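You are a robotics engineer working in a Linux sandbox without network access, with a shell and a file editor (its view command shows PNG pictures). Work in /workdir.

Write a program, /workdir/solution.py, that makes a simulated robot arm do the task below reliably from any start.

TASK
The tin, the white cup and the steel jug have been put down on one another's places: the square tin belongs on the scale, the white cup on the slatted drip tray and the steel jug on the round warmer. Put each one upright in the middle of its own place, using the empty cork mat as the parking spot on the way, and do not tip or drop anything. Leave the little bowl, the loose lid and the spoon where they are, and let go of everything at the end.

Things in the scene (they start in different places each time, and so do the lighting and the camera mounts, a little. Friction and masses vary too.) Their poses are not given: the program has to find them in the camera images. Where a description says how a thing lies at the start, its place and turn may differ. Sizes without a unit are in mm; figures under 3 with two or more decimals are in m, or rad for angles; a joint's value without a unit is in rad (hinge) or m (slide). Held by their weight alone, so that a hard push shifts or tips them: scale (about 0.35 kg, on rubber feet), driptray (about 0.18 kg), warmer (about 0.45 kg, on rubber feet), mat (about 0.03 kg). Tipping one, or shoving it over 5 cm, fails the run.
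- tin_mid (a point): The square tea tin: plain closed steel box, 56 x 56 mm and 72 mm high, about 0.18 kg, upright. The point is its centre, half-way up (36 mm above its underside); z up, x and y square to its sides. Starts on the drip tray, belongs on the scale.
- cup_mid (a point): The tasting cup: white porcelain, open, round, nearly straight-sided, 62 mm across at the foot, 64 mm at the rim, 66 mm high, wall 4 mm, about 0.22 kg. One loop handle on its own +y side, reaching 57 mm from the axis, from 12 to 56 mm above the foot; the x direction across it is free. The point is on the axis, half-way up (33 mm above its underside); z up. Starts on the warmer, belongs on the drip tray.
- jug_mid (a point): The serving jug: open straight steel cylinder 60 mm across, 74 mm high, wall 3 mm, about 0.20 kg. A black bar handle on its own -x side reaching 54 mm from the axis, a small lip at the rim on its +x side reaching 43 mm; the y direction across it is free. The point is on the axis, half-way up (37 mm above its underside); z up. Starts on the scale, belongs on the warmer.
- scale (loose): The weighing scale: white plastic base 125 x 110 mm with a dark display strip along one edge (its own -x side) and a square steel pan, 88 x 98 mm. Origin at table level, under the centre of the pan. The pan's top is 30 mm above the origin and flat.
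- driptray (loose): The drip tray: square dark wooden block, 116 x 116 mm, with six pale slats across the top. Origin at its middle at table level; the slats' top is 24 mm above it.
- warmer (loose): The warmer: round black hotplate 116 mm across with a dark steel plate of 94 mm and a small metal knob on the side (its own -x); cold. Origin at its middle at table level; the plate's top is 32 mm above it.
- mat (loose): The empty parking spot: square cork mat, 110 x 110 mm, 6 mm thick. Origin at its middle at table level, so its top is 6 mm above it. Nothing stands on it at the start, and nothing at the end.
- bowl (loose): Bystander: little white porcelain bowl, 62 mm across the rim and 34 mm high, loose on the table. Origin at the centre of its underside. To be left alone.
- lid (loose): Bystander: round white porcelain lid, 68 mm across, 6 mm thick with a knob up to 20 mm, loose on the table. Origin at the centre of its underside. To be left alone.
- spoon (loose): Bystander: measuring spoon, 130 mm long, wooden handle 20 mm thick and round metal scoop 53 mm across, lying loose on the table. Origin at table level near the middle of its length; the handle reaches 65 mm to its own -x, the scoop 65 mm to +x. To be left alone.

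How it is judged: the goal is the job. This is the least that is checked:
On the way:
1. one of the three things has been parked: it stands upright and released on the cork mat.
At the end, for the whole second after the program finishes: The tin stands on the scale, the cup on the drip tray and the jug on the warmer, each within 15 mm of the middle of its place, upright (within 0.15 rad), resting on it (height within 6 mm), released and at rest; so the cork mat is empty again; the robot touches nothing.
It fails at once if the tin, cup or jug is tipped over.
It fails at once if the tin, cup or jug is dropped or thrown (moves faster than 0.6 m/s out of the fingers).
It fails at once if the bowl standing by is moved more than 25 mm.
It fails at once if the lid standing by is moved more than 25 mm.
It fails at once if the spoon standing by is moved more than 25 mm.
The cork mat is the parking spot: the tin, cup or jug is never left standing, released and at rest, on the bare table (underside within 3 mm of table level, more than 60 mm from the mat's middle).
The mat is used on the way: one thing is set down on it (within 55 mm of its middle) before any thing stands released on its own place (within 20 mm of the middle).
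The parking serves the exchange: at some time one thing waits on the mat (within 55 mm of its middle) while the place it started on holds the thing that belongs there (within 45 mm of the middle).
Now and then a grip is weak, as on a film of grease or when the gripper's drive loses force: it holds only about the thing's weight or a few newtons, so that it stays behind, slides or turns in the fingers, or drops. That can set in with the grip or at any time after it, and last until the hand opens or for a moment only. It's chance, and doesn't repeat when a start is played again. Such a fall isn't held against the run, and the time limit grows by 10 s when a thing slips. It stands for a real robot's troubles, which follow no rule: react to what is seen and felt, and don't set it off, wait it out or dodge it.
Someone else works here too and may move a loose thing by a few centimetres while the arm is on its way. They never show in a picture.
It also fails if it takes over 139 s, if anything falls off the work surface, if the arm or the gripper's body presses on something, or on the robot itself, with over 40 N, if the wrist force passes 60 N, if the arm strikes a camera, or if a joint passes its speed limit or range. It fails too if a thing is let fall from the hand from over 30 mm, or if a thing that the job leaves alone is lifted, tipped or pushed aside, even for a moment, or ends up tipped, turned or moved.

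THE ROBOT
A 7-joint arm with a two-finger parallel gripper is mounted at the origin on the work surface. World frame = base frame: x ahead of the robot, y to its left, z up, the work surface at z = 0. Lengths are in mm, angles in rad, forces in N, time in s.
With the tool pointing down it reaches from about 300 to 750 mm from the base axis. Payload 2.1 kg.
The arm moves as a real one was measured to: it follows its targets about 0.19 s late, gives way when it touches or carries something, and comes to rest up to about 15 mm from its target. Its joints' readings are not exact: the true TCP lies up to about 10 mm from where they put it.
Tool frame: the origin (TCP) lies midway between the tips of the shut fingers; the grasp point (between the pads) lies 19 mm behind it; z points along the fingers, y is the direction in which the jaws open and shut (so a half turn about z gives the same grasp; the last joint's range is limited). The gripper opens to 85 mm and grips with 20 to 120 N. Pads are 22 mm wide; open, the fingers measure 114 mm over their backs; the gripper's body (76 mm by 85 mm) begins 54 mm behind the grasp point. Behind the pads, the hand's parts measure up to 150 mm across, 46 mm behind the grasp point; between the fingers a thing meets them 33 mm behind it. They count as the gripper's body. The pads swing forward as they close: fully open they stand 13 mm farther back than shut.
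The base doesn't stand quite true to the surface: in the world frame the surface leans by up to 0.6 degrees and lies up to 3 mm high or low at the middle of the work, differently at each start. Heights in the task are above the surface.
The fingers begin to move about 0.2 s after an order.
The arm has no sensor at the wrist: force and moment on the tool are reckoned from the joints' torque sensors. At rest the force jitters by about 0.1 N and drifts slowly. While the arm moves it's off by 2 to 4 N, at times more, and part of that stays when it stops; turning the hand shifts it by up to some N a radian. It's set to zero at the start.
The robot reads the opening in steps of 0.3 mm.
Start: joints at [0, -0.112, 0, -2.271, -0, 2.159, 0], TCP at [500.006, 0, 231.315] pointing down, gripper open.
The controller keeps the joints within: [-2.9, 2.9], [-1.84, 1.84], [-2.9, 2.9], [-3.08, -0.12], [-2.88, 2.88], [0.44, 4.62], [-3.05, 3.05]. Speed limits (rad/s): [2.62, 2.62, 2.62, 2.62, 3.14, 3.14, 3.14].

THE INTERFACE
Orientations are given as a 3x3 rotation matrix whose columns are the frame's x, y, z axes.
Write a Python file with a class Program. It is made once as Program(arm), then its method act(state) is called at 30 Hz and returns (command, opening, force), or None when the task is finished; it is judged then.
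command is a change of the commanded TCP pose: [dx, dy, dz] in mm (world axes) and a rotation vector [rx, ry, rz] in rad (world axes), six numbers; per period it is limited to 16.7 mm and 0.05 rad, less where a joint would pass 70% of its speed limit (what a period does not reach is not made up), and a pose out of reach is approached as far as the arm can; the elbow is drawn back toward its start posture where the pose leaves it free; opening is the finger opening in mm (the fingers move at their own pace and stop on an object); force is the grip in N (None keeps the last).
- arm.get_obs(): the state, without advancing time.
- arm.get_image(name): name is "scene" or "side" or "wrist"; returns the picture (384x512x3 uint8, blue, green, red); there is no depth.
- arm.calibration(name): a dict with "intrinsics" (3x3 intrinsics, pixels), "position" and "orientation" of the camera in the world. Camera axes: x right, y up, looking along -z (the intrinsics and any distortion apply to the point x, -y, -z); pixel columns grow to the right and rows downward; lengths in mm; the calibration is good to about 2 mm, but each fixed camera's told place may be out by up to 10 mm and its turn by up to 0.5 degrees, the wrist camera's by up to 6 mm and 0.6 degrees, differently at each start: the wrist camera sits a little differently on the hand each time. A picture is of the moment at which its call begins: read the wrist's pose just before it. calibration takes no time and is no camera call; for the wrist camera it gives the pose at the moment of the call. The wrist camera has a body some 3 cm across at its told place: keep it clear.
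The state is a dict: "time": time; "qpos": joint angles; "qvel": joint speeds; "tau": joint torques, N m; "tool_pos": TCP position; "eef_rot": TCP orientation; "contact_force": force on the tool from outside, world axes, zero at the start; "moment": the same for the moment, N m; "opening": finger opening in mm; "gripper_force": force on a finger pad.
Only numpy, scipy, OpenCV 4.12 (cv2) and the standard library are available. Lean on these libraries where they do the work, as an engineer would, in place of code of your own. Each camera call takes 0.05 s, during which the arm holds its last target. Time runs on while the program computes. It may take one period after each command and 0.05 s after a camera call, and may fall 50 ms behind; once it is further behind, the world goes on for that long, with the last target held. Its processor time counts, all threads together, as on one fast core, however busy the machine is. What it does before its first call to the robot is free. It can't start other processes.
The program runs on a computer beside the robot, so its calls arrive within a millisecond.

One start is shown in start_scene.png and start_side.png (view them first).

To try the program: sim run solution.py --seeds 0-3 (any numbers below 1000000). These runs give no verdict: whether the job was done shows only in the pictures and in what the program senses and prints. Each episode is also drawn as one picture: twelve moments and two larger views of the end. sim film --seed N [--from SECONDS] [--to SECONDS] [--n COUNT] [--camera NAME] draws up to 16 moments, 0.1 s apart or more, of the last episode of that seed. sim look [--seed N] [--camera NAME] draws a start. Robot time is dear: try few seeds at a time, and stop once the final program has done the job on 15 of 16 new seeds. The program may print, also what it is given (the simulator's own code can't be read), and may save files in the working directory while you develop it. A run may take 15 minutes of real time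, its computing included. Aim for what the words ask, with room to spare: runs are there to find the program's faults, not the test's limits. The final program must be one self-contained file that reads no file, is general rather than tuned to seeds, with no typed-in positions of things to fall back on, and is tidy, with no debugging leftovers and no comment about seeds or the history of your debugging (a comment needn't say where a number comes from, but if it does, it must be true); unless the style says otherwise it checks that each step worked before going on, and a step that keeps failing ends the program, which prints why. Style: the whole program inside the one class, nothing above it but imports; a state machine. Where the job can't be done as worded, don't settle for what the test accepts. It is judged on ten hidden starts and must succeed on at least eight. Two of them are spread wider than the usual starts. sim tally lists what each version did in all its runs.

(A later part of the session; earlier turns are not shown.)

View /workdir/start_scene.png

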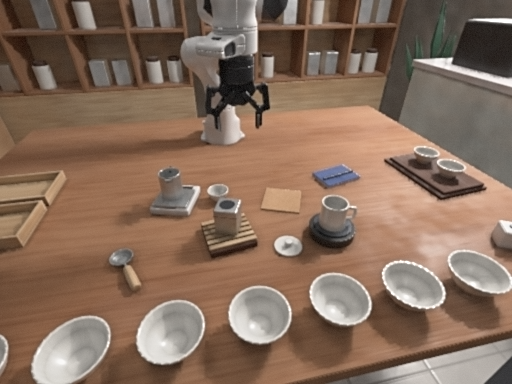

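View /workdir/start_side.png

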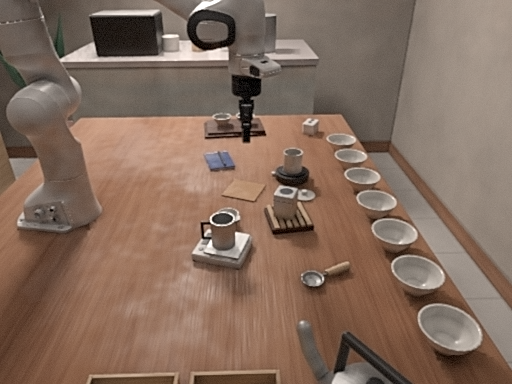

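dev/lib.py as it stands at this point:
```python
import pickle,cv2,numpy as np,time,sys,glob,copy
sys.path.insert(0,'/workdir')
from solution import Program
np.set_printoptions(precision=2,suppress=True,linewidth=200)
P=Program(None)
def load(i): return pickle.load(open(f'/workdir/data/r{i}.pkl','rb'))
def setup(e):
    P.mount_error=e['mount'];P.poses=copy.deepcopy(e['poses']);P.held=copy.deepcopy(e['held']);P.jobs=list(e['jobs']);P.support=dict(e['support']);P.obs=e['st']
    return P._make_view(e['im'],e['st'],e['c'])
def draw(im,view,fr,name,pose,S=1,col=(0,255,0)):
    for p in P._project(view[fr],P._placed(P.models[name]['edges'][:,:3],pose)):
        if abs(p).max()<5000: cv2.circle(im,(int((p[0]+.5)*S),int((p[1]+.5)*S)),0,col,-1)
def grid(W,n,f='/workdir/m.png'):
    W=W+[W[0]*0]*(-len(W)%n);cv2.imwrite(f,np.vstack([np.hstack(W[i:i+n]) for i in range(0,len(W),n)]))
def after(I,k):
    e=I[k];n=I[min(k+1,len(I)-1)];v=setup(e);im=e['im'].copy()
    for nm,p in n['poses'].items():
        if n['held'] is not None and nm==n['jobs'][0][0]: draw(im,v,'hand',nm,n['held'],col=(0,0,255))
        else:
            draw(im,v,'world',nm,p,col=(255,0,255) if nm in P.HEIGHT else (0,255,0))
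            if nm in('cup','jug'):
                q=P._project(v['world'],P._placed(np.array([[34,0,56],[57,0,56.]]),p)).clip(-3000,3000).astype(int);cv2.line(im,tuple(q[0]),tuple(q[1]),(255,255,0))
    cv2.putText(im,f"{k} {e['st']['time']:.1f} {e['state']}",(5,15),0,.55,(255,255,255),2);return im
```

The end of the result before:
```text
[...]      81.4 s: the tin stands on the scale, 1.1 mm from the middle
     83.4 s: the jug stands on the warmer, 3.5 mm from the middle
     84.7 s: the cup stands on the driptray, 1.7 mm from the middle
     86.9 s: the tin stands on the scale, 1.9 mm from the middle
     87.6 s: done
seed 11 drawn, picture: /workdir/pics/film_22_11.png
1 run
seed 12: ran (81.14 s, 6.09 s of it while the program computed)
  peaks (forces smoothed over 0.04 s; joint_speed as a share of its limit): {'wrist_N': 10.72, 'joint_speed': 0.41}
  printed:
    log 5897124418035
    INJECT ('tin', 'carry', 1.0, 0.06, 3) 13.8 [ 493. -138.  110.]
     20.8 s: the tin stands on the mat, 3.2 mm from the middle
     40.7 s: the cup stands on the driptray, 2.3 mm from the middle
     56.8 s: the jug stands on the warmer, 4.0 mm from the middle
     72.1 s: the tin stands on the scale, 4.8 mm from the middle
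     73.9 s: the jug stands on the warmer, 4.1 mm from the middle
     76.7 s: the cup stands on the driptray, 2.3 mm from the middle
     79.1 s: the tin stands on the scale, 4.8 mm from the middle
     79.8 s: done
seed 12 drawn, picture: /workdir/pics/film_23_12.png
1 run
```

```bash
cd /workdir; mk(){ (cat solution.py dev/logger.txt dev/inject.txt; echo "FAULTS=$2") > dev/inj$1.py; }
mk a "[('cup','carry',0.9,0.4,6)]"; mk b "[('tin','carry',0.9,0.1,3),('jug','carry',1.2,0.4,6)]";  mk c "[('tin','carry',2.2,0.4,6)]"
sim run dev/inja.py --seeds 11 & sim run dev/injb.py --seeds 12 > b.txt & sim run dev/injc.py --seeds 7 > c.txt; wait; cat b.txt c.txt; rm b.txt c.txt
```

```text
seed 11: ran (88.68 s, 5.56 s of it while the program computed)
  peaks (forces smoothed over 0.04 s; joint_speed as a share of its limit): {'wrist_N': 9.57, 'joint_speed': 0.43}
  printed:
    log 7106778819970
     24.3 s: the tin stands on the mat, 1.8 mm from the middle
    INJECT ('cup', 'carry', 0.9, 0.4, 6) 33.1 [ 643. -198.   98.]
     33.8 s: the cup has slipped out of the fingers
     49.4 s: the cup stands on the driptray, 1.8 mm from the middle
     65.0 s: the jug stands on the warmer, 3.3 mm from the middle
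     81.0 s: the tin stands on the scale, 2.2 mm from the middle
     83.0 s: the jug stands on the warmer, 3.4 mm from the middle
     84.3 s: the cup stands on the driptray, 1.7 mm from the middle
     86.6 s: the tin stands on the scale, 3.5 mm from the middle
     87.3 s: done
seed 11 drawn, picture: /workdir/pics/film_24_11.png
1 run
seed 12: ran (75.98 s, 4.33 s of it while the program computed)
  peaks (forces smoothed over 0.04 s; joint_speed as a share of its limit): {'wrist_N': 9.86, 'joint_speed': 0.41}
  printed:
    log 7379558019974
    INJECT ('tin', 'carry', 0.9, 0.1, 3) 13.8 [ 487. -159.  109.]
     14.3 s: the tin has slipped out of the fingers
     30.0 s: the tin stands on the mat, 1.8 mm from the middle
     49.2 s: the cup stands on the driptray, 2.0 mm from the middle
    INJECT ('jug', 'carry', 1.2, 0.4, 6) 59.5 [573. 319. 111.]
     60.3 s: the jug has slipped out of the fingers
     65.7 s: the jug is not where it was expected; searching
     74.4 s: giving up: cannot find the jug standing upright
seed 12 drawn, picture: /workdir/pics/film_25_12.png
1 run
seed 7: ran (31.48 s, 2.88 s of it while the program computed)
  peaks (forces smoothed over 0.04 s; joint_speed as a share of its limit): {'wrist_N': 8.78, 'joint_speed': 0.36}
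  printed:
    log 5508505819971
    INJECT ('tin', 'carry', 2.2, 0.4, 6) 15.0 [664.  45. 177.]
     15.7 s: the tin has slipped out of the fingers
     20.7 s: the tin is not where it was expected; searching
     29.7 s: giving up: cannot find the tin standing upright
seed 7 drawn, picture: /workdir/pics/film_26_7.png
1 run
```

```bash
cd /workdir; cat > dev/t10.py <<'E'
from lib import *
W=[]
for i in sys.argv[1:]:
    L,I,EV=load(i)
    W+=[after(I,k) for k in range(len(I)-7,len(I)-3)]
grid(W,4)
E
python3 dev/t10.py 7379558019974 5508505819971; sim film --seed 7 --from 15.0 --to 16.2 --n 12 --camera side;  sim film --seed 12 --from 59.5 --to 60.7 --n 12 --camera scene
```

View /workdir/m.png

```text
picture: /workdir/pics/part_0_7.png
picture: /workdir/pics/part_1_12.png
```

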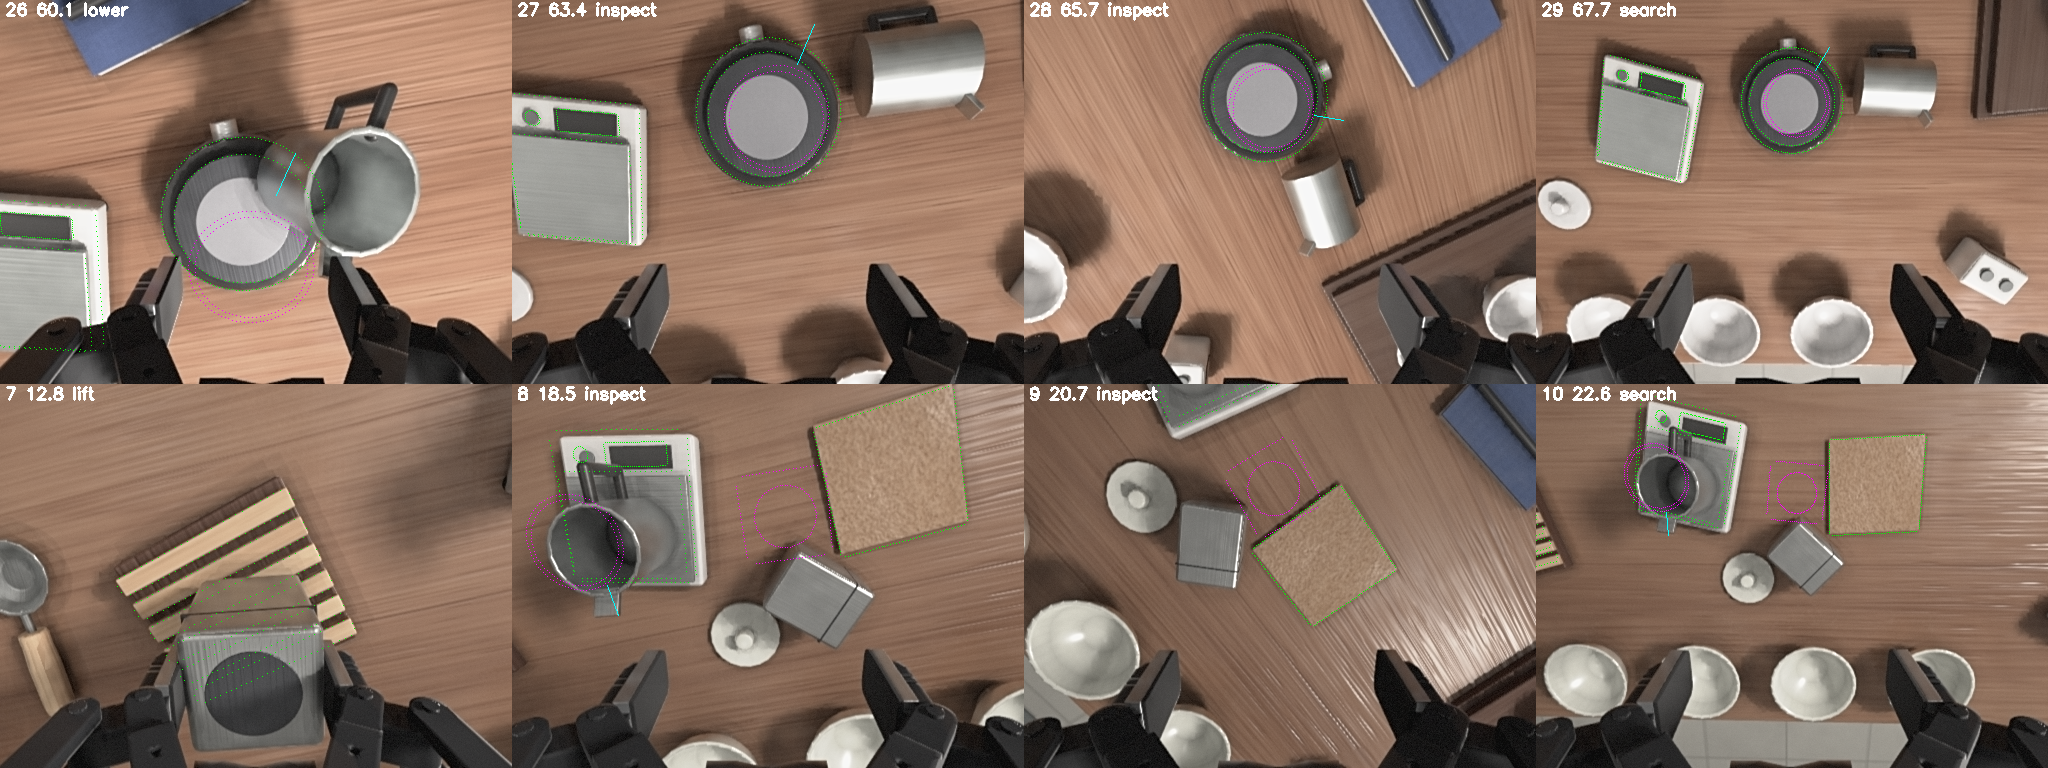

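```bash
cd /workdir; sed -n 1,620p solution.py
```

```bash
cd /workdir; sed -n 621,1000p solution.py; awk 'length>100' solution.py | head; python3 -m pyflakes solution.py
```

```text
import cv2
import numpy as np
from scipy.optimize import least_squares
from scipy.spatial.transform import Rotation


class Program:
    """Puts the tin, the cup and the jug on their own places, parking the tin on the mat.

    A state machine: each state is a generator that yields one command per period and
    returns the name of the next state.

        survey -> inspect -> align -> grasp -> lift -> carry -> lower -> release -> inspect

    Inspect looks at the current job's thing and either ticks the job off or starts a move.
    Search finds a thing that is not where it was expected, and back_off follows a bump.
    Everything is found by fitting edge models of known size to wrist camera pictures.
    """

    HEIGHT = {"tin": 72.0, "cup": 66.0, "jug": 74.0}
    RADIUS = {"tin": 28.0, "cup": 32.0, "jug": 30.0}
    TOP = {"scale": 30.0, "driptray": 24.0, "warmer": 32.0, "mat": 6.0}
    START = {"tin": "driptray", "cup": "warmer", "jug": "scale"}
    # Four moves, then a last look at the three results.
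    JOBS = (("tin", "mat"), ("cup", "driptray"), ("jug", "warmer"), ("tin", "scale"),
            ("jug", "warmer"), ("cup", "driptray"), ("tin", "scale"))
    # Tool positions from which the wrist camera covers the arm's reach.
    VIEWPOINTS = ((490, -200, 400), (490, 200, 400), (590, 0, 400), (400, 330, 380),
                  (380, 0, 380), (400, -330, 380), (600, -280, 330), (600, 280, 330))

    PERIOD = 1 / 30
    LAG = 0.2               # s by which the arm trails its target
    TIME_LIMIT = 139.0
    MOVE_TIME = 20.0        # s to allow for one more pick and place
    MAX_TRIES = 5
    OPEN = 85.0
    GRIP = 60.0             # N
    GRASP_DEPTH = 35.0      # TCP below the thing's top
    TRAVEL_Z = 160.0        # TCP above the table, clear of everything
    MAX_REACH = 735.0
    FINE_CELL, COARSE_CELL = 2.0, 3.0   # mm per cell in the template searches
    FAINT_EDGE = 0.03       # contrast at which an edge counts half
    GOOD_MATCH = 0.58       # share of a model's visible edges that must be in the picture
    YAWS = np.arange(160) * np.pi / 80
    SURE_MATCH = {"scale": 0.66, "driptray": 0.6, "warmer": 0.62, "mat": 0.72}   # in the survey
    DOWN = np.diag([1.0, -1.0, -1.0])

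    class Interrupt(Exception):
        """Leaves the running state for the one named."""

    def __init__(self, arm):
        cv2.setNumThreads(1)
        self.arm = arm
        self.models = self._build_models()
        self.mount_error = np.zeros(3)   # true minus told camera place, tool frame
        self.poses = {}                  # name -> [x, y, z, yaw, pitch] of its underside
        self.support = dict(self.START)  # thing -> the place under it, None for the table
        self.jobs = list(self.JOBS)
        self.tries = self.searches = 0
        self.held = None                 # pose of the gripped thing in the hand frame
        self.opening = self.OPEN
        self.obs = self.reference = self.commanded = None
        self.trim = np.zeros(6)
        self.free_force = np.zeros(3)    # force reading at the start of the current move
        self.history = []                # recent (time, reference, measured position)
        self.state, self.routine = "survey", None

    def act(self, state):
        self.obs = state
        if self.reference is None:
            self.reference = np.r_[state["tool_pos"], 0.0, 0.0]
            self.commanded = (state["tool_pos"].copy(), self.DOWN)
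        while self.state not in ("done", "failed"):
            if self.routine is None:
                self.routine = getattr(self, "_state_" + self.state)()
            try:
                return next(self.routine), self.opening, self.GRIP
            except StopIteration as end:
                self._enter(end.value)
            except self.Interrupt as jump:
                self._enter(jump.args[0])
        return None

    def _enter(self, state):
        self.state, self.routine = state, None

    def _report(self, text):
        print(f"{self.obs['time']:5.1f} s: {text}")

    def _give_up(self, why):
        self._report("giving up: " + why)
        return "stop"

    @property
    def thing(self):
        return self.jobs[0][0]

    @property
    def goal(self):
        return self.jobs[0][1]

    # ------------------------------------------------------------------ states

    def _state_survey(self):
        """Calibrate the camera mount on the fingers, then find the four places."""
        views, quality = [self._look()], dict.fromkeys(self.TOP, 0.0)
        for index, point in enumerate(self.VIEWPOINTS):
            yield from self._move(np.r_[point, 0, 0])
            yield from self._wait(0.3)
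            if index == 0:
                offset, match = self._mount_offset(views + [self._look()])
                if match < 0.5:
                    return self._give_up("the fingers are not recognised in the wrist picture")
                self.mount_error = -offset
            view = self._look()
            for name in self.TOP:
                if quality[name] < self.SURE_MATCH[name]:
                    pose, score = self._scan_for_place(view, name)
                    if score > quality[name]:
                        self.poses[name], quality[name] = pose, score
            if all(quality[name] >= self.SURE_MATCH[name] for name in self.TOP):
                break
        missing = [name for name in self.TOP if quality[name] < self.SURE_MATCH[name] - 0.1]
        if missing:
            return self._give_up("cannot find the " + " and the ".join(missing))
        for thing, place in self.START.items():
            self.poses[thing] = self.poses[place] * [1, 1, 1, 0, 0] + [0, 0, self.TOP[place], 0, 0]
        return "inspect"

    def _state_inspect(self):
        """Look straight down on the job's thing: is the job done, or must it be moved?"""
        thing, goal = self.jobs[0]
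        evidence = np.zeros(len(self.YAWS))
        for extra, yaw in ((0, self.reference[3]), (50, self._azimuth(self.poses[thing]) + 0.6),
                           (20, self._azimuth(self.poses[thing]) - 0.8)):
            yield from self._travel(self._overlook(self.poses[thing], yaw, extra))
            yield from self._wait(0.35)
            view = self._look()
            if not self._locate_thing(view, thing):
                if extra:
                    break
                continue
            error = np.linalg.norm(self.poses[thing][:2] - self.poses[goal][:2])
            if self.support[thing] == goal and error < self._tolerance():
                self._report(f"the {thing} stands on the {goal}, {error:.1f} mm from the middle")
                self.jobs.pop(0)
                self.tries = self.searches = 0
                return "inspect" if self.jobs else "finish"
            if thing != "tin":
                evidence += self._handle_scores(view, thing)
                handle = self._handle_yaw(evidence)
                if handle is None:
                    continue
                self.poses[thing][3] = handle
            self.tries += 1
            if self.tries > self.MAX_TRIES:
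                return self._give_up(f"the {thing} is not on the {goal} after "
                                     f"{self.MAX_TRIES} tries")
            return "align"
        return "search"

    def _state_search(self):
        """Look for the job's thing from higher up, over a wider area."""
        thing = self.thing
        self.searches += 1
        if self.searches <= 3:
            self._report(f"the {thing} is not where it was expected; searching")
            near = self._overlook(self.poses[thing], 0.0, 120)
            for point in (near[:3], *self.VIEWPOINTS[:3]):
                yield from self._travel(np.r_[point, 0, 0])
                yield from self._wait(0.35)
                if self._locate_thing(self._look(), thing, span=250):
                    return "inspect"
        return self._give_up(f"cannot find the {thing} standing upright")

    def _state_align(self):
        """Bring the open jaws over the thing and see that it is still there."""
        thing = self.thing
        aim = self.poses[thing].copy()
        yield from self._travel(np.r_[aim[:2], aim[2] + self.HEIGHT[thing] + 14,
                                      self._grasp_yaw(), 0])
        yield from self._settle()
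        if (self._locate_thing(self._look(), thing)
                and np.linalg.norm(self.poses[thing][:2] - aim[:2]) < 8):
            return "grasp"
        self._report(f"the {thing} has been moved")
        return "inspect"

    def _state_grasp(self):
        thing = self.thing
        pose = self.poses[thing]
        z = max(pose[2] + self.HEIGHT[thing] - self.GRASP_DEPTH, self._table_z(pose) + 38)
        target = np.r_[pose[:2], z, self.reference[3], 0]
        yield from self._move(target, speed=70, force_limit=10)
        yield from self._settle()
        expected = self._in_hand(pose)
        seen = self._locate_held(self._look(), expected)
        if seen is None or abs(seen[0]) > 7 or abs(seen[1]) > 6:
            self._report(f"the {thing} is not between the jaws")
            return "back_off"
        yield from self._jaws(0.0)
        if abs(self.obs["opening"] - 2 * self.RADIUS[thing]) > 7:
            self._report(f"the jaws stopped at {self.obs['opening']:.0f} mm, not on the {thing}")
            return "back_off"
        self.held = np.array([seen[0], 0, seen[2], seen[3] * (thing != "tin"), 0])
        return "lift"

    def _state_lift(self):
        """Lift clear of the support and see that the thing has come along."""
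        thing, gripped = self.thing, self.held.copy()
        yield from self._move(self.reference + [0, 0, 22, 0, 0], speed=70)
        yield from self._wait(0.3)
        if not self._track_held(self._look()) or gripped[2] - self.held[2] > 6:
            self._report(f"the {thing} slides in the fingers; setting it down to grip again")
            yield from self._touch_down(self.poses[thing][2] - gripped[2])
            return "release"
        return "carry"

    def _state_carry(self):
        start, place = self.reference.copy(), self.poses[self.goal]
        z = self._carry_height(start, place) - self.held[2]
        yield from self._move(np.r_[start[:2], z, start[3:]], speed=200)
        yield from self._move(np.r_[place[:2], z, self._place_yaw(), 0], speed=300)
        yield from self._wait(0.35)
        return "lower"

    def _state_lower(self):
        """Aim at the place, look again from just above it, then feel for its top."""
        thing, goal = self.jobs[0]
        misses = 0
        for _ in range(7):
            view = self._look()
            gap = 14 if self._track_held(view) else 14 + self.GRASP_DEPTH
            if not self._locate_place(view, goal):
                misses += 1
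                self._report(f"cannot see the {goal}; looking from higher up")
                yaw = self.reference[3] if misses < 2 else self._azimuth(self.poses[goal])
                yield from self._travel(self._overlook(self.poses[goal], yaw, 30 + 20 * misses))
                yield from self._wait(0.35)
                continue
            target = self._set_down_pose()
            off = self.obs["tool_pos"] - target[:3]
            if np.linalg.norm(off[:2]) < 6 and off[2] < gap + 10 and (
                    abs(target[4] - self.reference[4]) < 0.08):
                self.reference[:2] = target[:2]
                yield from self._touch_down(target[2])
                self.poses[thing] = self._in_world(self.held) * [1, 1, 1, 1, 0]
                self.poses[thing][2] = self.poses[goal][2] + self.TOP[goal]
                self.support[thing] = goal
                return "release"
            if np.linalg.norm(off[:2]) > 20:
                above = max(self.reference[2], target[2] + gap)
                yield from self._move(np.r_[target[:2], above, target[3:]], speed=200)
            yield from self._move(target + [0, 0, gap, 0, 0], speed=150, force_limit=12)
            yield from self._settle()
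        return self._give_up(f"cannot bring the {thing} over the {goal}")

    def _state_release(self):
        self.held = None
        yield from self._jaws(self.OPEN)
        yield from self._move(self.reference + [0, 0, 40, 0, 0], speed=90, force_limit=None)
        yield from self._rise()
        return "inspect"

    def _state_back_off(self):
        """After a bump or a bad grip: let go unless carrying, and go up."""
        if self.held is not None:
            self.tries += 1
            if self.tries > self.MAX_TRIES:
                return self._give_up(f"the {self.thing} keeps bumping into something")
            yield from self._rise()
            return "carry"
        return "release"

    def _state_finish(self):
        yield from self._wait(0.2)
        self._report("done")
        return "done"

    def _state_stop(self):
        yield from self._wait(0.2)
        return "failed"

    # ------------------------------------------------------------------ motion

    def _hand_rotation(self, pose):
        """The hand frame is the tool frame turned over, so that its z points up."""
        return Rotation.from_euler("ZY", pose[3:]).as_matrix()

    def _step(self, force_limit=25.0, trimming=(1, 1, 1, 1, 1, 1)):
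        """One period's command towards the reference, with the watch for bumps and drops.

        The arm comes to rest off its target, so a slow integrator (the trim) closes the
        gap between the measured pose and the reference of a moment ago.
        """
        obs, now = self.obs, self.obs["time"]
        if self.held is not None and obs["opening"] < 2 * self.RADIUS[self.thing] - 12:
            self._note_drop()
            raise self.Interrupt("release")
        if force_limit and np.linalg.norm(obs["contact_force"] - self.free_force) > force_limit:
            self._report("bumped into something")
            self._halt()
            raise self.Interrupt("back_off")
        self.history = [h for h in self.history if h[0] > now - 2 * self.LAG]
        self.history.append((now, self.reference.copy(), obs["tool_pos"]))
        past = min(self.history, key=lambda h: abs(h[0] - now + self.LAG))[1]
        recent = np.ptp([h[1] for h in self.history], axis=0) * [1, 1, 1, 100, 100]
        drift = obs["tool_pos"] - self.history[0][2]
        stir = np.linalg.norm(np.r_[recent * [1, 1, 0.3, 1, 1], drift[:2]])
        calm = 1 / (1 + (stir / 15) ** 2)
        turn = self._hand_rotation(past) @ self.DOWN @ obs["eef_rot"].T
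        error = np.r_[past[:3] - obs["tool_pos"], Rotation.from_matrix(turn).as_rotvec()]
        error[:2] -= 0.6 * (drift - self.reference[:3] + self.history[0][1][:3])[:2]
        if recent[2] > 2:
            error[2] = 0
        bound = np.repeat([30.0, 0.15], 3)
        self.trim = np.clip(self.trim + 0.08 * calm * error * trimming, -bound, bound)
        rotation = (Rotation.from_rotvec(self.trim[3:]).as_matrix()
                    @ self._hand_rotation(self.reference) @ self.DOWN)
< truncated lines 320-324 >
...048 / max(0.048, np.linalg.norm(twist))
        self.commanded = (position + shift, Rotation.from_rotvec(twist).as_matrix() @ last)
        return np.r_[shift, twist]

    def _halt(self):
        self.reference[:3] = self.obs["tool_pos"]
        self.history = []

    def _note_drop(self):
        thing = self.thing
        self._report(f"the {thing} has slipped out of the fingers")
        self.poses[thing][:2] = self.obs["tool_pos"][:2]
        self.held = None

    def _wait(self, seconds, **watch):
        for _ in range(round(seconds / self.PERIOD)):
            yield self._step(**watch)

    def _move(self, target, speed=420.0, force_limit=25.0):
        """Minimum-jerk move of the reference; speed is the peak in mm/s."""
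        start, self.free_force = self.reference.copy(), self.obs["contact_force"]
        change = target - start
        length, turn = np.linalg.norm(change[:3]), np.linalg.norm(change[3:])
        duration = max(1.875 * length / speed, np.sqrt(length / 200), 1.875 * turn / 1.35,
                       np.sqrt(turn / 1.2))
        for t in np.linspace(0, 1, int(duration / self.PERIOD) + 2)[1:]:
            self.reference = start + change * t ** 3 * (10 - 15 * t + 6 * t * t)
            yield self._step(force_limit)

    def _rise(self):
        z = self._table_z(self.reference) + self.TRAVEL_Z
        if self.held is not None:
            z += 15
        if self.reference[2] < z - 10:
            yield from self._move(np.r_[self.reference[:2], z, self.reference[3:]], speed=250,
                                  force_limit=None)

    def _travel(self, target):
        """Go to target, sideways only at a height that clears everything."""
        sideways = np.linalg.norm(target[:2] - self.reference[:2])
        if sideways > 10 or abs(target[3] - self.reference[3]) > 0.15:
            yield from self._rise()
            clear = self._table_z(target) + self.TRAVEL_Z - 10
            if target[2] < clear:
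                yield from self._move(np.r_[target[:2], clear, target[3:]])
        yield from self._move(target, speed=420 if self.held is None else 300)

    def _settle(self):
        """Wait until the arm rests on the reference, for at most about a second."""
        yield from self._wait(self.LAG)
        for _ in range(28):
            error = np.linalg.norm(self.obs["tool_pos"] - self.reference[:3])
            if error < 2.5 and np.abs(self.obs["qvel"]).max() < 0.04:
                break
            yield self._step()

    def _jaws(self, opening):
        """Open or shut the jaws and wait for them to stop, the arm held still."""
        self.opening = opening
        still = dict(force_limit=None, trimming=0)
        yield from self._wait(0.35, **still)
        for _ in range(15):
            before = self.obs["opening"]
            yield from self._wait(0.13, **still)
            if abs(self.obs["opening"] - before) < 0.5:
                break

    def _touch_down(self, z):
        """Sink until the support pushes back, or a little past the expected TCP height z."""
        forces = [self.obs["contact_force"][2]]
        while self.obs["tool_pos"][2] > z - 6 and self.reference[2] > z - 25:
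            forces.append(self.obs["contact_force"][2])
            if np.mean(forces[-3:]) - np.median(forces[:12]) > 6:
                break
            self.reference[2] -= 18 * self.PERIOD
            free = self.obs["tool_pos"][2] > z + 4
            yield self._step(trimming=np.array([1, 1, 0, 1, 1, 1]) * free)
        self.reference[2] = max(self.reference[2], self.obs["tool_pos"][2] - 2)

    # ------------------------------------------------------------------ planning

    @staticmethod
    def _azimuth(pose):
        return np.arctan2(pose[1], pose[0])

    def _tolerance(self):
        """How far from the middle a thing may stand before it is picked up again."""
        if self.goal == "mat":
            return 25.0
        moves_left = max(1, len(self.jobs) - 3)
        hurried = self.obs["time"] + moves_left * self.MOVE_TIME + 8 > self.TIME_LIMIT
        return 13.0 if hurried or self.tries > 2 else 8.0

    def _table_z(self, pose):
        """Height of the table near pose, as the arm's own readings put it."""
        places = np.array([self.poses[name] for name in self.TOP])
        weights = 1 / (((places[:, :2] - pose[:2]) ** 2).sum(1) + 50 ** 2)
        return np.average(places[:, 2], weights=weights)

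    def _overlook(self, pose, yaw, extra):
        """The tool pose that puts the camera nearly straight above pose."""
        yaw = self._azimuth(pose) + np.clip(yaw - self._azimuth(pose), -2.2, 2.2)
        xy = pose[:2] + self._spin(yaw)[:2, 0] * 62
        reach = np.linalg.norm(xy)
        xy *= np.clip(reach, 320, self.MAX_REACH) / reach
        return np.r_[xy, self._table_z(pose) + self.TRAVEL_Z + extra, yaw, 0]

    def _footprint(self, thing, pose):
        """Discs (x, y, radius) that cover a thing and its handle seen from above."""
        discs = [(*pose[:2], 40 if thing == "tin" else 33)]
        if thing != "tin":
            discs += [(*(pose[:2] + self._spin(pose[3])[:2, 0] * d), 12) for d in (46, -33)]
        return np.array(discs)

    def _neighbours(self):
        """Discs (x, y, radius) that cover the other two things, wherever their handles point."""
        return np.array([(*self.poses[name][:2], 40 if name == "tin" else 57)
                         for name in self.HEIGHT if name != self.thing])

    def _best_yaw(self, xy, options, carried=None):
        """The hand's yaw at xy with the most room around it, for the least turning."""
        others, azimuth = self._neighbours(), self._azimuth(xy)

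        def cost(yaw):
            discs = [(*(xy + self._spin(yaw)[:2, 1] * d), 20) for d in (-55, -30, 30, 55)]
            if carried is not None:
                discs += list(self._footprint(self.thing, np.r_[xy, 0, yaw + carried]))
            discs = np.array(discs)
            room = (np.linalg.norm(discs[:, None, :2] - others[:, :2], axis=2)
                    - discs[:, 2:] - others[:, 2]).min()
            return (max(0, 25 - room) / 5 + abs(yaw - self.reference[3])
                    + 0.8 * abs(yaw - azimuth) ** 2)

        return min((yaw for yaw in options if abs(yaw - azimuth) < 2.5), key=cost)

    def _grasp_yaw(self):
        """Jaws square to the tin's sides, or across a handle's direction."""
        pose = self.poses[self.thing]
        period = np.pi / 2 if self.thing == "tin" else np.pi
        return self._best_yaw(pose[:2], self._wrap(pose[3], period) + period * np.arange(-3, 4))

    def _place_yaw(self):
        return self._best_yaw(self.poses[self.goal][:2],
                              self.reference[3] + 0.2 * np.arange(-15, 16), self.held[3])

    def _carry_height(self, start, end):
        """Height for the carried thing's underside: over the other things only if they are near."""
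        others = self._neighbours()
        path = np.linspace(start[:2], end[:2], 40)
        room = (np.linalg.norm(path[:, None] - others[:, :2], axis=2) - others[:, 2]).min()
        return max(self._table_z(start), self._table_z(end)) + (62 if room > 105 else 130)

    def _set_down_pose(self):
        """The tool pose at which the held thing stands level in the middle of its goal."""
        place = self.poses[self.goal]
        pitch = np.clip(-self.held[4], -0.4, 0.4) if abs(self.held[4]) > 0.1 else 0.0
        pose = np.r_[place[:2], place[2] + self.TOP[self.goal], self.reference[3], pitch]
        pose[:3] -= self._hand_rotation(pose) @ self.held[:3]
        return pose

    def _in_hand(self, pose):
        hand = self.obs["eef_rot"] @ self.DOWN
        yaw = np.arctan2(hand[1, 0], hand[0, 0])
        return np.r_[hand.T @ (pose[:3] - self.obs["tool_pos"]), pose[3] - yaw, 0]

    def _in_world(self, pose):
        hand = self.obs["eef_rot"] @ self.DOWN
        yaw = np.arctan2(hand[1, 0], hand[0, 0])
        return np.r_[self.obs["tool_pos"] + hand @ pose[:3], pose[3] + yaw, pose[4]]

    # ------------------------------------------------------------------ finding things

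    def _look(self):
        self.obs, calibration = self.arm.get_obs(), self.arm.calibration("wrist")
        return self._make_view(self.arm.get_image("wrist"), self.obs, calibration)

    def _unobstructed(self, view):
        """Where the picture shows neither the hand nor one of the three things."""
        clear = view["clear"].copy()
        for name in self.HEIGHT:
            if self.held is not None and name == self.thing:
                self._hide(clear, view["hand"], self._placed(self._body(name), self.held))
            else:
                self._hide(clear, view["world"], self._placed(self._body(name), self.poses[name]))
        return clear

    def _sample(self, view, points):
        pixels = np.float32(self._project(view["world"], points))
        return cv2.remap(view["channels"], pixels[None], None, cv2.INTER_LINEAR,
                         borderMode=cv2.BORDER_REPLICATE)[0]

    def _plausible(self, view, name, pose):
        """A place lies apart from the others, and the mat is plain warm cork inside."""
        if any(np.linalg.norm(pose[:2] - self.poses[other][:2]) < 85 for other in self.TOP
               if other in self.poses and other != name and name == "mat"):
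            return False
        if name != "mat":
            return True
        ring = self._rect(-47, 47, -47, 47, self.TOP[name], step=6)[:, :3]
        light, warmth, _ = self._sample(view, self._placed(ring, pose)).T
        return np.median(warmth) > 0.2 and np.subtract(*np.percentile(light, (75, 25))) < 0.25

    def _scan_for_place(self, view, name):
        """The best fit of a place anywhere in a survey picture, and its score."""
        best = (None, 0.0)
        centre = view["eye"][:2] + [100, 0]
        for start in self._search(view, name, view["clear"], centre, (220, 340), 0.0, 5):
            clear = view["clear"].copy()
            for thing, place in self.START.items():
                if place == name:
                    self._hide(clear, view["world"],
                               self._body(thing) + start[:3] + [0, 0, self.TOP[name]])
            unhidden = self._refine(view, "world", name, view["clear"], start, (0,) * 5, ())[2]
            pose, match, _ = self._refine(view, "world", name, clear, start,
                                          (8, 8, 6, 0.15 * (name != "warmer"), 0))
            score = match * min(1.0, unhidden / 0.9)
            if (score > best[1] and 250 < np.linalg.norm(pose[:2]) < 800
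                    and self._plausible(view, name, pose)):
                best = (pose, score)
        return best

    def _locate_place(self, view, name):
        """Update a place's pose from a close picture; it may have been moved."""
        old, clear = self.poses[name], self._unobstructed(view)
        spread = (6, 6, 4, 0.1 * (name != "warmer"), 0)
        fits = [self._refine(view, "world", name, clear, start, spread, (6, 3, 2))
                for start in [old] + self._search(view, name, clear, old, (64, 64), old[2], 3)]
        pose, match, visible = max(fits, key=lambda fit: fit[1] * fit[2] ** 0.4)
        if name == "driptray":
            pose, match, visible = self._refine(view, "world", name, clear,
                                                self._count_slats(view, clear, pose), spread)
        if match < self.GOOD_MATCH or visible < 0.2:
            return False
        if np.linalg.norm(pose[:2] - old[:2]) > 15:
            self._report(f"the {name} has been moved")
        self.poses[name] = pose
        return True

    def _count_slats(self, view, clear, pose):
        """Shift the tray's pose by whole slats until its six lie on the real ones."""
        pitch = 18.0
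        across = np.array([0, -11, -9, -7, 7, 9, 11])
        points = self._placed(np.array([(pitch * (k - 4.5) + x, y, self.TOP["driptray"])
                                        for k in range(10) for y in range(-52, 53, 4)
                                        for x in across]), pose)
        light = self._sample(view, points)[:, 0].reshape(10, -1, 7)
        seen = self._visible(clear, self._project(view["world"], points)).reshape(10, -1, 7).all(2)
        gaps = np.maximum(light[..., 1:4].min(2), light[..., 4:].min(2))
        evidence = ((np.clip((light[..., 0] - gaps) / 0.4, 0, 1) - 0.45) * seen).sum(1)
        shifts = np.arange(-2, 3)
        totals = np.convolve(evidence, np.ones(6), "valid") - np.abs(shifts)
        return pose + np.r_[self._spin(pose[3])[:, 0] * pitch * shifts[totals.argmax()], 0, 0]

    def _support_at(self, pose):
        """The place under pose (None for the bare table) and the height of its top."""
        for name, top in self.TOP.items():
            if np.linalg.norm(pose[:2] - self.poses[name][:2]) < 56:
                return name, self.poses[name][2] + top
        return None, self._table_z(pose)

    def _locate_thing(self, view, name, span=64):
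        """Update a standing thing's pose, and that of the place under it."""
        old, clear = self.poses[name], view["clear"]
        turn = 0.12 * (name == "tin")
        others = [self.poses[n][:2] for n in self.HEIGHT if n != name]
        table = self._table_z(old)
        for z in (old[2], table + 3, table + 28):
            fits = [self._refine(view, "world", name, clear, start, (5, 5, 4, turn, 0), (5, 3, 2))
                    for start in self._search(view, name, clear, old, (span, span), z, 4)]
            fits = [fit for fit in fits if fit[1] > self.GOOD_MATCH and fit[2] > 0.6
                    and abs(fit[0][2] - z) < 15
                    and min(np.linalg.norm(fit[0][:2] - xy) for xy in others) > 50]
            if fits:
                break
        else:
            return False
        pose = max(fits, key=lambda fit: fit[1] * fit[2] ** 0.4)[0]
        if name != "tin":
            pose[3] = old[3]
        self.poses[name] = pose
        nearest = min(self.TOP, key=lambda n: np.linalg.norm(self.poses[n][:2] - pose[:2]))
        seen = (np.linalg.norm(self.poses[nearest][:2] - pose[:2]) < 110
                and self._locate_place(view, nearest))
        self.support[name], z = self._support_at(pose)
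        if not (seen and self.support[name] and abs(z - pose[2]) < 12):
            z = pose[2]
        fits = [self._refine(view, "world", name, clear, np.r_[pose[:2], level, pose[3:]],
                             (5, 5, 1, turn, 0), (5, 3, 2)) for level in (z, pose[2])]
        self.poses[name] = fits[int(fits[1][1] > fits[0][1] + 0.03)][0]
        return seen or self.support[name] != self.goal

    def _handle_scores(self, view, name):
        """For each of YAWS, how well the picture shows the cup's or jug's handle there."""
        pose = self.poses[name]
        rim = self._circle(self.RADIUS[name] - 1.7, self.HEIGHT[name])[:, :3] + pose[:3]
        rim_light, rim_warmth, _ = np.median(self._sample(view, rim), axis=0)
```

```text
        def bar(radii, z, half):
            """Samples along a radial bar: across its width, and beside each of its sides."""
            across = (half - 1.5, 1.5 - half, 0, half + 2.5, -2.5 - half)
            own = np.array([(r, y, z) for y in across for r in radii])
            points = np.vstack([own @ self._spin(yaw).T for yaw in self.YAWS]) + pose[:3]
            shade = self._sample(view, points).reshape(len(self.YAWS), 5, len(radii), 3)
            return shade[:, :3], shade[:, 3:]

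        def pale_bar(radii, z, half):
            """The bar has the rim's colour, and an edge along both sides."""
            inside, beside = bar(radii, z, half)
            edges = np.linalg.norm((inside[:, :2] - beside) * [1, 2, 0], axis=3).min(1)
            light, warmth, _ = np.moveaxis(np.median(inside, axis=1), 2, 0)
            return ((0.2 + 0.8 * np.tanh(edges / 0.2))
                    * np.clip(2 - (warmth - rim_warmth) / 0.1, 0, 1)
                    * np.clip((light - rim_light + 1.05) / 0.4, 0, 1)).mean(1)

        if name == "cup":
            scores = pale_bar(np.arange(36, 53), 54, 3.8)
        else:
            inside, beside = bar(np.arange(34, 52), 64, 3.8)
            darker = beside[..., 0].min(1) - inside[..., 0].min(1)
            handle = np.clip(darker / 0.4, 0, 1).mean(1)
            scores = 0.65 * handle + 0.35 * pale_bar(-np.arange(33, 42), 74, 8.0)
        return np.convolve(np.r_[scores[-1], scores, scores[0]], np.ones(3) / 3, "valid")

    def _handle_yaw(self, scores):
        """The handle's direction, or None while another direction is nearly as likely."""
        yaw = self.YAWS[scores.argmax()]
        rival = scores[np.abs(self._wrap(self.YAWS - yaw, np.pi)) > 0.5].max()
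        return yaw if scores.max() > rival + 0.25 else None

    def _locate_held(self, view, expected):
        """The pose of the thing between the jaws in the hand frame, or None.

        It may have slid along the fingers, or swung about the line between the pads.
        """
        name = self.thing
        up, pivot = np.array([0, 0, self.HEIGHT[name]]), np.array([0, 0, 19.0])

        def fit(slide, swing, play):
            start = expected + [0, 0, -slide, 0, swing]
            start[:3] = self._placed(start[:3] - pivot, np.r_[pivot, 0, swing])
            start[:3] = self._placed(up, start)
            pose, match, visible = self._refine(view, "hand", name + " top", view["clear"],
                                                start, (4, 3, 4, 0, play), (10, 6, 3))
            pose[:3] = self._placed(-up, pose)
            return pose, match * min(1.0, visible / 0.6)

        pose, match = max((fit(slide, 0, 0) for slide in (0, 4, -4)), key=lambda f: f[1])
        if match < 0.68:
            fits = [fit(slide, swing, 0.12) for slide in (0, 7, 14, 22)
                    for swing in (0, -0.2, 0.2, -0.4, 0.4)]
            pose, match = max(fits + [(pose, match + 0.08)], key=lambda f: f[1])
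        return pose if match > 0.44 else None

    def _track_held(self, view):
        seen = self._locate_held(view, self.held)
        if seen is not None:
            self.held = seen
        return seen is not None

    # ------------------------------------------------------------------ shape models

    @staticmethod
    def _line(a, b, sign=0, step=2.5):
        """Edge samples [point, tangent, sign]; sign +1: brighter on the left seen from above."""
        a, b = np.array(a, float), np.array(b, float)
        length = np.linalg.norm(b - a)
        n = max(2, round(length / step))
        points = a + np.outer((np.arange(n) + 0.5) / n, b - a)
        return np.c_[points, np.tile((b - a) / length, (n, 1)), np.full(n, sign)]

    @classmethod
    def _rect(cls, x0, x1, y0, y1, z, sign=0, corner=2.0, step=2.5):
        c = corner
        sides = [((x0 + c, y0), (x1 - c, y0)), ((x1, y0 + c), (x1, y1 - c)),
                 ((x1 - c, y1), (x0 + c, y1)), ((x0, y1 - c), (x0, y0 + c))]
        return np.vstack([cls._line((*a, z), (*b, z), sign, step) for a, b in sides])

    @staticmethod
    def _circle(radius, z, sign=0, centre=(0, 0), step=2.5):
        a = np.linspace(0, 2 * np.pi, round(2 * np.pi * radius / step), endpoint=False)
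        c, s, one = np.cos(a), np.sin(a), np.ones_like(a)
        return np.c_[centre[0] + radius * c, centre[1] + radius * s, z * one,
                     -s, c, 0 * one, sign * one]

    def _build_models(self):
        """Visible edges of each shape, with the origin in the middle of its underside.

        level: height of the edges used in the search; period: its symmetry about z;
        mix: weights of the picture's brightness, warmth and hue channels.
        """
        line, rect, circle = self._line, self._rect, self._circle
        plain, cork = [(1, 0, 0), (0, 0.8, 0)], [(0.6, 0, 0), (0, 0, 6)]
        black, pale = [(0.15, 1.5, 0), (0.7, 0, 0)], [(1, -1.5, 0), (0, 1, 0)]
        slats = [rect(x - 6, x + 6, -58, 58, 24, 1, step=4) for x in range(-45, 46, 18)]
        shapes = {
            "scale": (22, 2 * np.pi, plain, [
                rect(-75, 50, -55, 55, 22, 0, 5, 4), rect(-44, 44, -49, 49, 30, 0, 4, 4),
                rect(-66, -48, -12, 38, 22, -1, 1, 1.5), circle(6, 22, -1, (-57, -32), 1.5)]),
            "driptray": (24, np.pi, [(0.5, 0, 0), (0, 0.3, 0)], slats),
            "warmer": (26, 0, black, [circle(57, 26, -1), circle(47, 32, 0, step=3)]),
            "mat": (6, np.pi / 2, cork, [rect(-55, 55, -55, 55, 6)]),
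            "tin": (72, np.pi / 2, pale, [
                rect(-27, 27, -27, 27, 70.5, 0, 4, 2), circle(18.7, 72.4, -1, step=1.5)]),
            "cup": (66, 0, pale, [circle(32, 66, 1, step=2), circle(28, 66, -1, step=2)]),
            "jug": (74, 0, pale, [circle(30, 74, 1, step=2), circle(27, 74, -1, step=2)]),
        }
        models = {name: dict(level=level, period=period, mix=np.float32(mix),
                             edges=np.vstack(parts))
                  for name, (level, period, mix, parts) in shapes.items()}
        for model in models.values():
            model["templates"] = {cell: self._templates(model, cell)
                                  for cell in (self.FINE_CELL, self.COARSE_CELL)}
        for name, height in self.HEIGHT.items():
            models[name + " top"] = dict(mix=models[name]["mix"],
                                         edges=models[name]["edges"] - np.eye(7)[2] * height)
        # Silhouette of the two open fingers in the tool frame: tip, far edge, link and back.
        outline = [((7.2, 43.2, -15), (-7.2, 43.2, -15)), ((11, 43.2, -41), (11, 43.2, -20)),
                   ((18, 38, -46.2), (18, 44.8, -38.5)), ((-7, 56.6, -27), (-7, 56.6, -46))]
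        pads = [line(np.multiply(a, (1, side, 1)), np.multiply(b, (1, side, 1)), -side, 1.0)
                for side in (1, -1) for a, b in outline]
        models["fingers"] = dict(mix=np.float32(plain), edges=np.vstack(pads))
        return models

    def _templates(self, model, cell):
        """(yaw, template) pairs in the layout of _plan_features."""
        edges = model["edges"][np.abs(model["edges"][:, 2] - model["level"]) < 3]
        reach = np.hypot(edges[:, 0], edges[:, 1]).max()
        half = int(reach / cell) + 2
        count = max(1, round(model["period"] * max(reach, 70) / (2.5 * cell)))
        templates = []
        for yaw in np.arange(count) * model["period"] / count:
            turn = self._spin(yaw)
            xy = (edges[:, :3] @ turn.T)[:, :2] / cell + half
            tangent = edges[:, 3:6] @ turn.T
            nx, ny, sign = -tangent[:, 1], tangent[:, 0], edges[:, 6]
            free = sign == 0
            values = np.c_[free * (nx * nx - ny * ny), free * 2 * nx * ny, sign * nx, sign * ny]
            template = np.zeros((2 * half + 1, 2 * half + 1, 4), np.float32)
            col, row = np.round(xy).astype(int).T
            np.add.at(template, (row, col), values / len(edges))
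            templates.append((yaw, cv2.GaussianBlur(template, (0, 0), 0.6)))
        return templates

    # ------------------------------------------------------------------ geometry

    @staticmethod
    def _spin(yaw):
        c, s = np.cos(yaw), np.sin(yaw)
        return np.array([[c, -s, 0], [s, c, 0], [0, 0, 1.0]])

    @staticmethod
    def _wrap(angle, period=2 * np.pi):
        return (angle + period / 2) % period - period / 2

    @classmethod
    def _rotation(cls, pose):
        """A pose is [x, y, z, yaw, pitch]; the pitch is about the reference frame's y."""
        c, s = np.cos(pose[4]), np.sin(pose[4])
        return np.array([[c, 0, s], [0, 1, 0], [-s, 0, c]]) @ cls._spin(pose[3])

    @classmethod
    def _placed(cls, points, pose):
        return points @ cls._rotation(pose).T + pose[:3]

    @staticmethod
    def _project(camera, points):
        q = points @ camera[:, :3].T + camera[:, 3]
        return q[:, :2] / np.maximum(q[:, 2:], 1.0)

    # ------------------------------------------------------------------ vision

    def _make_view(self, image, state, calibration):
        """Channels, projection matrices and the hand's mask for one wrist picture."""
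        blue, green, red = cv2.split(np.log(cv2.GaussianBlur(np.float32(image), (0, 0), 0.7) + 25))
        rg, gb = red - green, green - blue
        warm = (rg[::4, ::4] > 0.1) & (gb[::4, ::4] > 0.03)
        wood = np.median(gb[::4, ::4][warm] / rg[::4, ::4][warm]) if warm.any() else 0.7
        hue = cv2.GaussianBlur(gb - rg * np.float32(wood), (0, 0), 0.7)
        tool_rot, tool_pos = state["eef_rot"], state["tool_pos"]
        axes = calibration["orientation"] @ np.diag([1.0, -1, -1])
        eye = calibration["position"] + tool_rot @ self.mount_error
        world = calibration["intrinsics"] @ np.c_[axes.T, -axes.T @ eye]
        tool = world @ np.r_[np.c_[tool_rot, tool_pos], [[0, 0, 0, 1]]]
        view = dict(channels=cv2.merge([(blue + green + red) / 3, red - blue, hue]), eye=eye,
                    world=world, tool=tool, hand=tool * [1, -1, -1, 1],
                    focal=calibration["intrinsics"][0, 0])
        clear = np.zeros(image.shape[:2], np.uint8)
        clear[3:-3, 3:-3] = 1
        view["frame"] = clear.copy()
        inner, tip = state["opening"] / 2 - 1, 1 - self._setback(state["opening"])
        for side in (1, -1):
            for xs, ys, zs in (((-12, 12), (0, 12), (tip, tip - 40)),
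                               ((-10, 10), (5, 19), (tip - 10, tip - 40)),
                               ((-16, 16), (4, 28), (tip - 36, tip - 55)),
                               ((-14, 14), (15, 50), (tip - 46, tip - 65))):
                box = np.array([(x, side * (inner + y), z) for x in xs for y in ys for z in zs])
                self._hide(clear, tool, box)
        view["clear"] = clear
        return view

    @staticmethod
    def _setback(opening):
        """How far the pads stand behind their shut position."""
        return 13.0 * min(opening / 85.0, 1.0) ** 2.5

    def _hide(self, mask, camera, points):
        pixels = np.clip(self._project(camera, points), -2000, 2000)
        cv2.fillConvexPoly(mask, cv2.convexHull(np.int32(np.round(pixels))), 0)

    @staticmethod
    def _visible(mask, pixels):
        col, row = np.clip(np.round(pixels), 0, np.array(mask.shape[::-1]) - 1).astype(int).T
        return mask[row, col] > 0

    def _body(self, name):
        """Points whose hull encloses a thing's body, in its own frame."""
        r, h = self.RADIUS[name] + 2, self.HEIGHT[name]
        ring = (np.array([(r, r), (r, -r), (-r, -r), (-r, r)]) if name == "tin"
                else self._circle(r, 0, step=12)[:, :2])
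        return np.array([(x, y, z) for x, y in ring for z in (0, h)])

    def _plan_features(self, view, model, clear, low, size, z, cell):
        """Edge directions on the plane at height z: two sign-free channels and two signed."""
        plane = np.array([[cell / 2, 0, low[0]], [0, cell / 2, low[1]], [0, 0, z], [0, 0, 1]])
        homography, flags = view["world"] @ plane, cv2.WARP_INVERSE_MAP | cv2.INTER_LINEAR
        plan = cv2.transform(cv2.pyrDown(cv2.warpPerspective(
            view["channels"], homography, (2 * size[0], 2 * size[1]), flags=flags,
            borderMode=cv2.BORDER_REPLICATE)), model["mix"])
        seen = cv2.warpPerspective(clear, homography, (2 * size[0], 2 * size[1]), flags=flags)
        gx, gy = cv2.Sobel(plan, -1, 1, 0, scale=1 / 8), cv2.Sobel(plan, -1, 0, 1, scale=1 / 8)
        total = np.ones((1, 2), np.float32)
        xx, yy, xy = (cv2.transform(p, total) for p in (gx * gx, gy * gy, gx * gy))
        power = xx + yy + self.FAINT_EDGE ** 2
        size = np.sqrt(power)
        features = cv2.merge([(xx - yy) / power, 2 * xy / power,
                              gx[..., 0] / size, gy[..., 0] / size])
        return features * seen[::2, ::2, None]

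    def _search(self, view, name, clear, centre, span, z, count):
        """The best few template matches with the origin within span of centre."""
        model = self.models[name]
        cell = self.FINE_CELL if max(span) < 100 else self.COARSE_CELL
        templates = model["templates"][cell]
        half = templates[0][1].shape[0] // 2
        steps = np.ceil(np.array(span) / cell).astype(int)
        first = np.array(centre[:2]) - steps * cell
        features = self._plan_features(view, model, clear, first - half * cell,
                                       2 * (steps + half) + 1, z + model["level"], cell)
        scores = np.array([cv2.matchTemplate(features, t, cv2.TM_CCORR) for _, t in templates])
        best, poses = scores.max(0), []
        for _ in range(count):
            row, col = np.unravel_index(best.argmax(), best.shape)
            yaw = templates[scores[:, row, col].argmax()][0]
            poses.append(np.r_[first + cell * np.array([col, row]), z, yaw, 0.0])
            cv2.circle(best, (int(col), int(row)), round(10 / cell), -1.0, -1)
        return poses

    def _edge_offsets(self, view, camera, model, clear, pose, reach):
        """For each visible model edge point: its pixel, normal, and the nearest good edge."""
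        edges = model["edges"]
        pixels = self._project(camera, self._placed(edges[:, :3], pose))
        ahead = self._project(camera, self._placed(edges[:, :3] + edges[:, 3:6], pose)) - pixels
        ahead /= np.linalg.norm(ahead, axis=1, keepdims=True) + 1e-9
        keep = self._visible(clear, pixels)
        if keep.sum() < 12:
            return None
        edges, pixels, ahead = edges[keep], pixels[keep], ahead[keep]
        normals = np.c_[ahead[:, 1], -ahead[:, 0]]
        steps = np.arange(-reach - 1, reach + 1.01, 0.5)
        rays = pixels[:, None] + steps[None, :, None] * normals[:, None]
        profile = sum(cv2.remap(view["channels"], np.float32(rays + k * ahead[:, None]), None,
                                cv2.INTER_LINEAR, borderMode=cv2.BORDER_REPLICATE)
                      for k in (-1.5, 0, 1.5)) @ model["mix"].T / 3
        slope = profile[:, 2:] - profile[:, :-2]
        strength = np.linalg.norm(slope, axis=2)
        strength[slope[..., 0] * edges[:, 6:] < 0] = 0
        before, here, after = strength[:, :-2], strength[:, 1:-1], strength[:, 2:]
        steps = steps[2:-2]
        peaks = here * (here >= before) * (here > after)
        pick = (np.sqrt(peaks) * np.exp(-0.5 * (steps / reach) ** 2)).argmax(1)
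        a, b, c = (p[np.arange(len(pick)), pick] for p in (before, peaks, after))
        offsets = steps[pick] + np.clip(0.25 * (a - c) / np.minimum(a - 2 * b + c, -1e-6), -.25, .25)
        weights = b ** 2 / (b ** 2 + self.FAINT_EDGE ** 2)
        return edges[:, :3], pixels, normals, offsets, weights

    def _refine(self, view, frame, name, clear, start, spread, reaches=(4, 3, 2)):
        """Fit a model to the picture's edges, with a prior of the given spread about start.

        Returns the pose, the share of visible edge points matched and the share visible.
        """
        model, camera, pose = self.models[name], view[frame], np.array(start, float)
        spread = np.array(spread, float)
        free = spread > 0
        for reach in reaches:
            found = self._edge_offsets(view, camera, model, clear, pose, reach)
            if found is None:
                return pose, 0.0, 0.0
            points, pixels, normals, offsets, weights = found

            def residuals(u):
                pose[free] = start[free] + u * spread[free]
                moved = self._project(camera, self._placed(points, pose)) - pixels
                miss = ((moved * normals).sum(1) - offsets) / (0.3 * reach)
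                return np.r_[weights * miss / (1 + miss ** 2) ** 0.35, 1.5 * u]

            u = least_squares(residuals, (pose - start)[free] / spread[free], method="lm",
                              xtol=1e-3, ftol=1e-3).x
            pose[free] = start[free] + u * spread[free]
        found = self._edge_offsets(view, camera, model, clear, pose, 3)
        if found is None:
            return pose, 0.0, 0.0
        depth = camera[2] @ np.r_[self._placed(found[0].mean(0), pose), 1]
        tolerance = max(1.2, 0.7 * view["focal"] / depth)
        match = np.mean(found[4] * np.exp(-0.5 * (found[3] / tolerance) ** 2))
        return pose, match, len(found[3]) / len(model["edges"])

    def _mount_offset(self, views):
        """How far the open fingers appear from where the told camera place puts them."""
        view = dict(views[0], channels=np.mean([v["channels"] for v in views], axis=0))
        edges = self.models["fingers"]["edges"]
        pixels = self._project(view["tool"], edges[:, :3])
        ahead = self._project(view["tool"], edges[:, :3] + edges[:, 3:6]) - pixels
        normals = ahead[:, ::-1] * [1, -1] * edges[:, 6:] / np.linalg.norm(ahead, axis=1)[:, None]
        grid = np.mgrid[-9:10, -9:10, -9:10:2].reshape(3, -1).T.astype(float)
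        spots = self._project(view["tool"], (grid[:, None] + edges[:, :3]).reshape(-1, 3))
        spots = spots.reshape(len(grid), -1, 2)
        light, dark = (cv2.remap(view["channels"][..., 0], np.float32(spots + k * normals), None,
                                 cv2.INTER_LINEAR, borderMode=cv2.BORDER_REPLICATE)
                       for k in (2, -2))
        start = np.r_[grid[np.tanh(2 * (light - dark)).mean(1).argmax()], 0, 0]
        pose, match, _ = self._refine(view, "tool", "fingers", view["frame"], start,
                                      (3, 3, 3, 0, 0), (3, 2))
        return pose[:3], match
        offsets = steps[pick] + np.clip(0.25 * (a - c) / np.minimum(a - 2 * b + c, -1e-6), -.25, .25)
```

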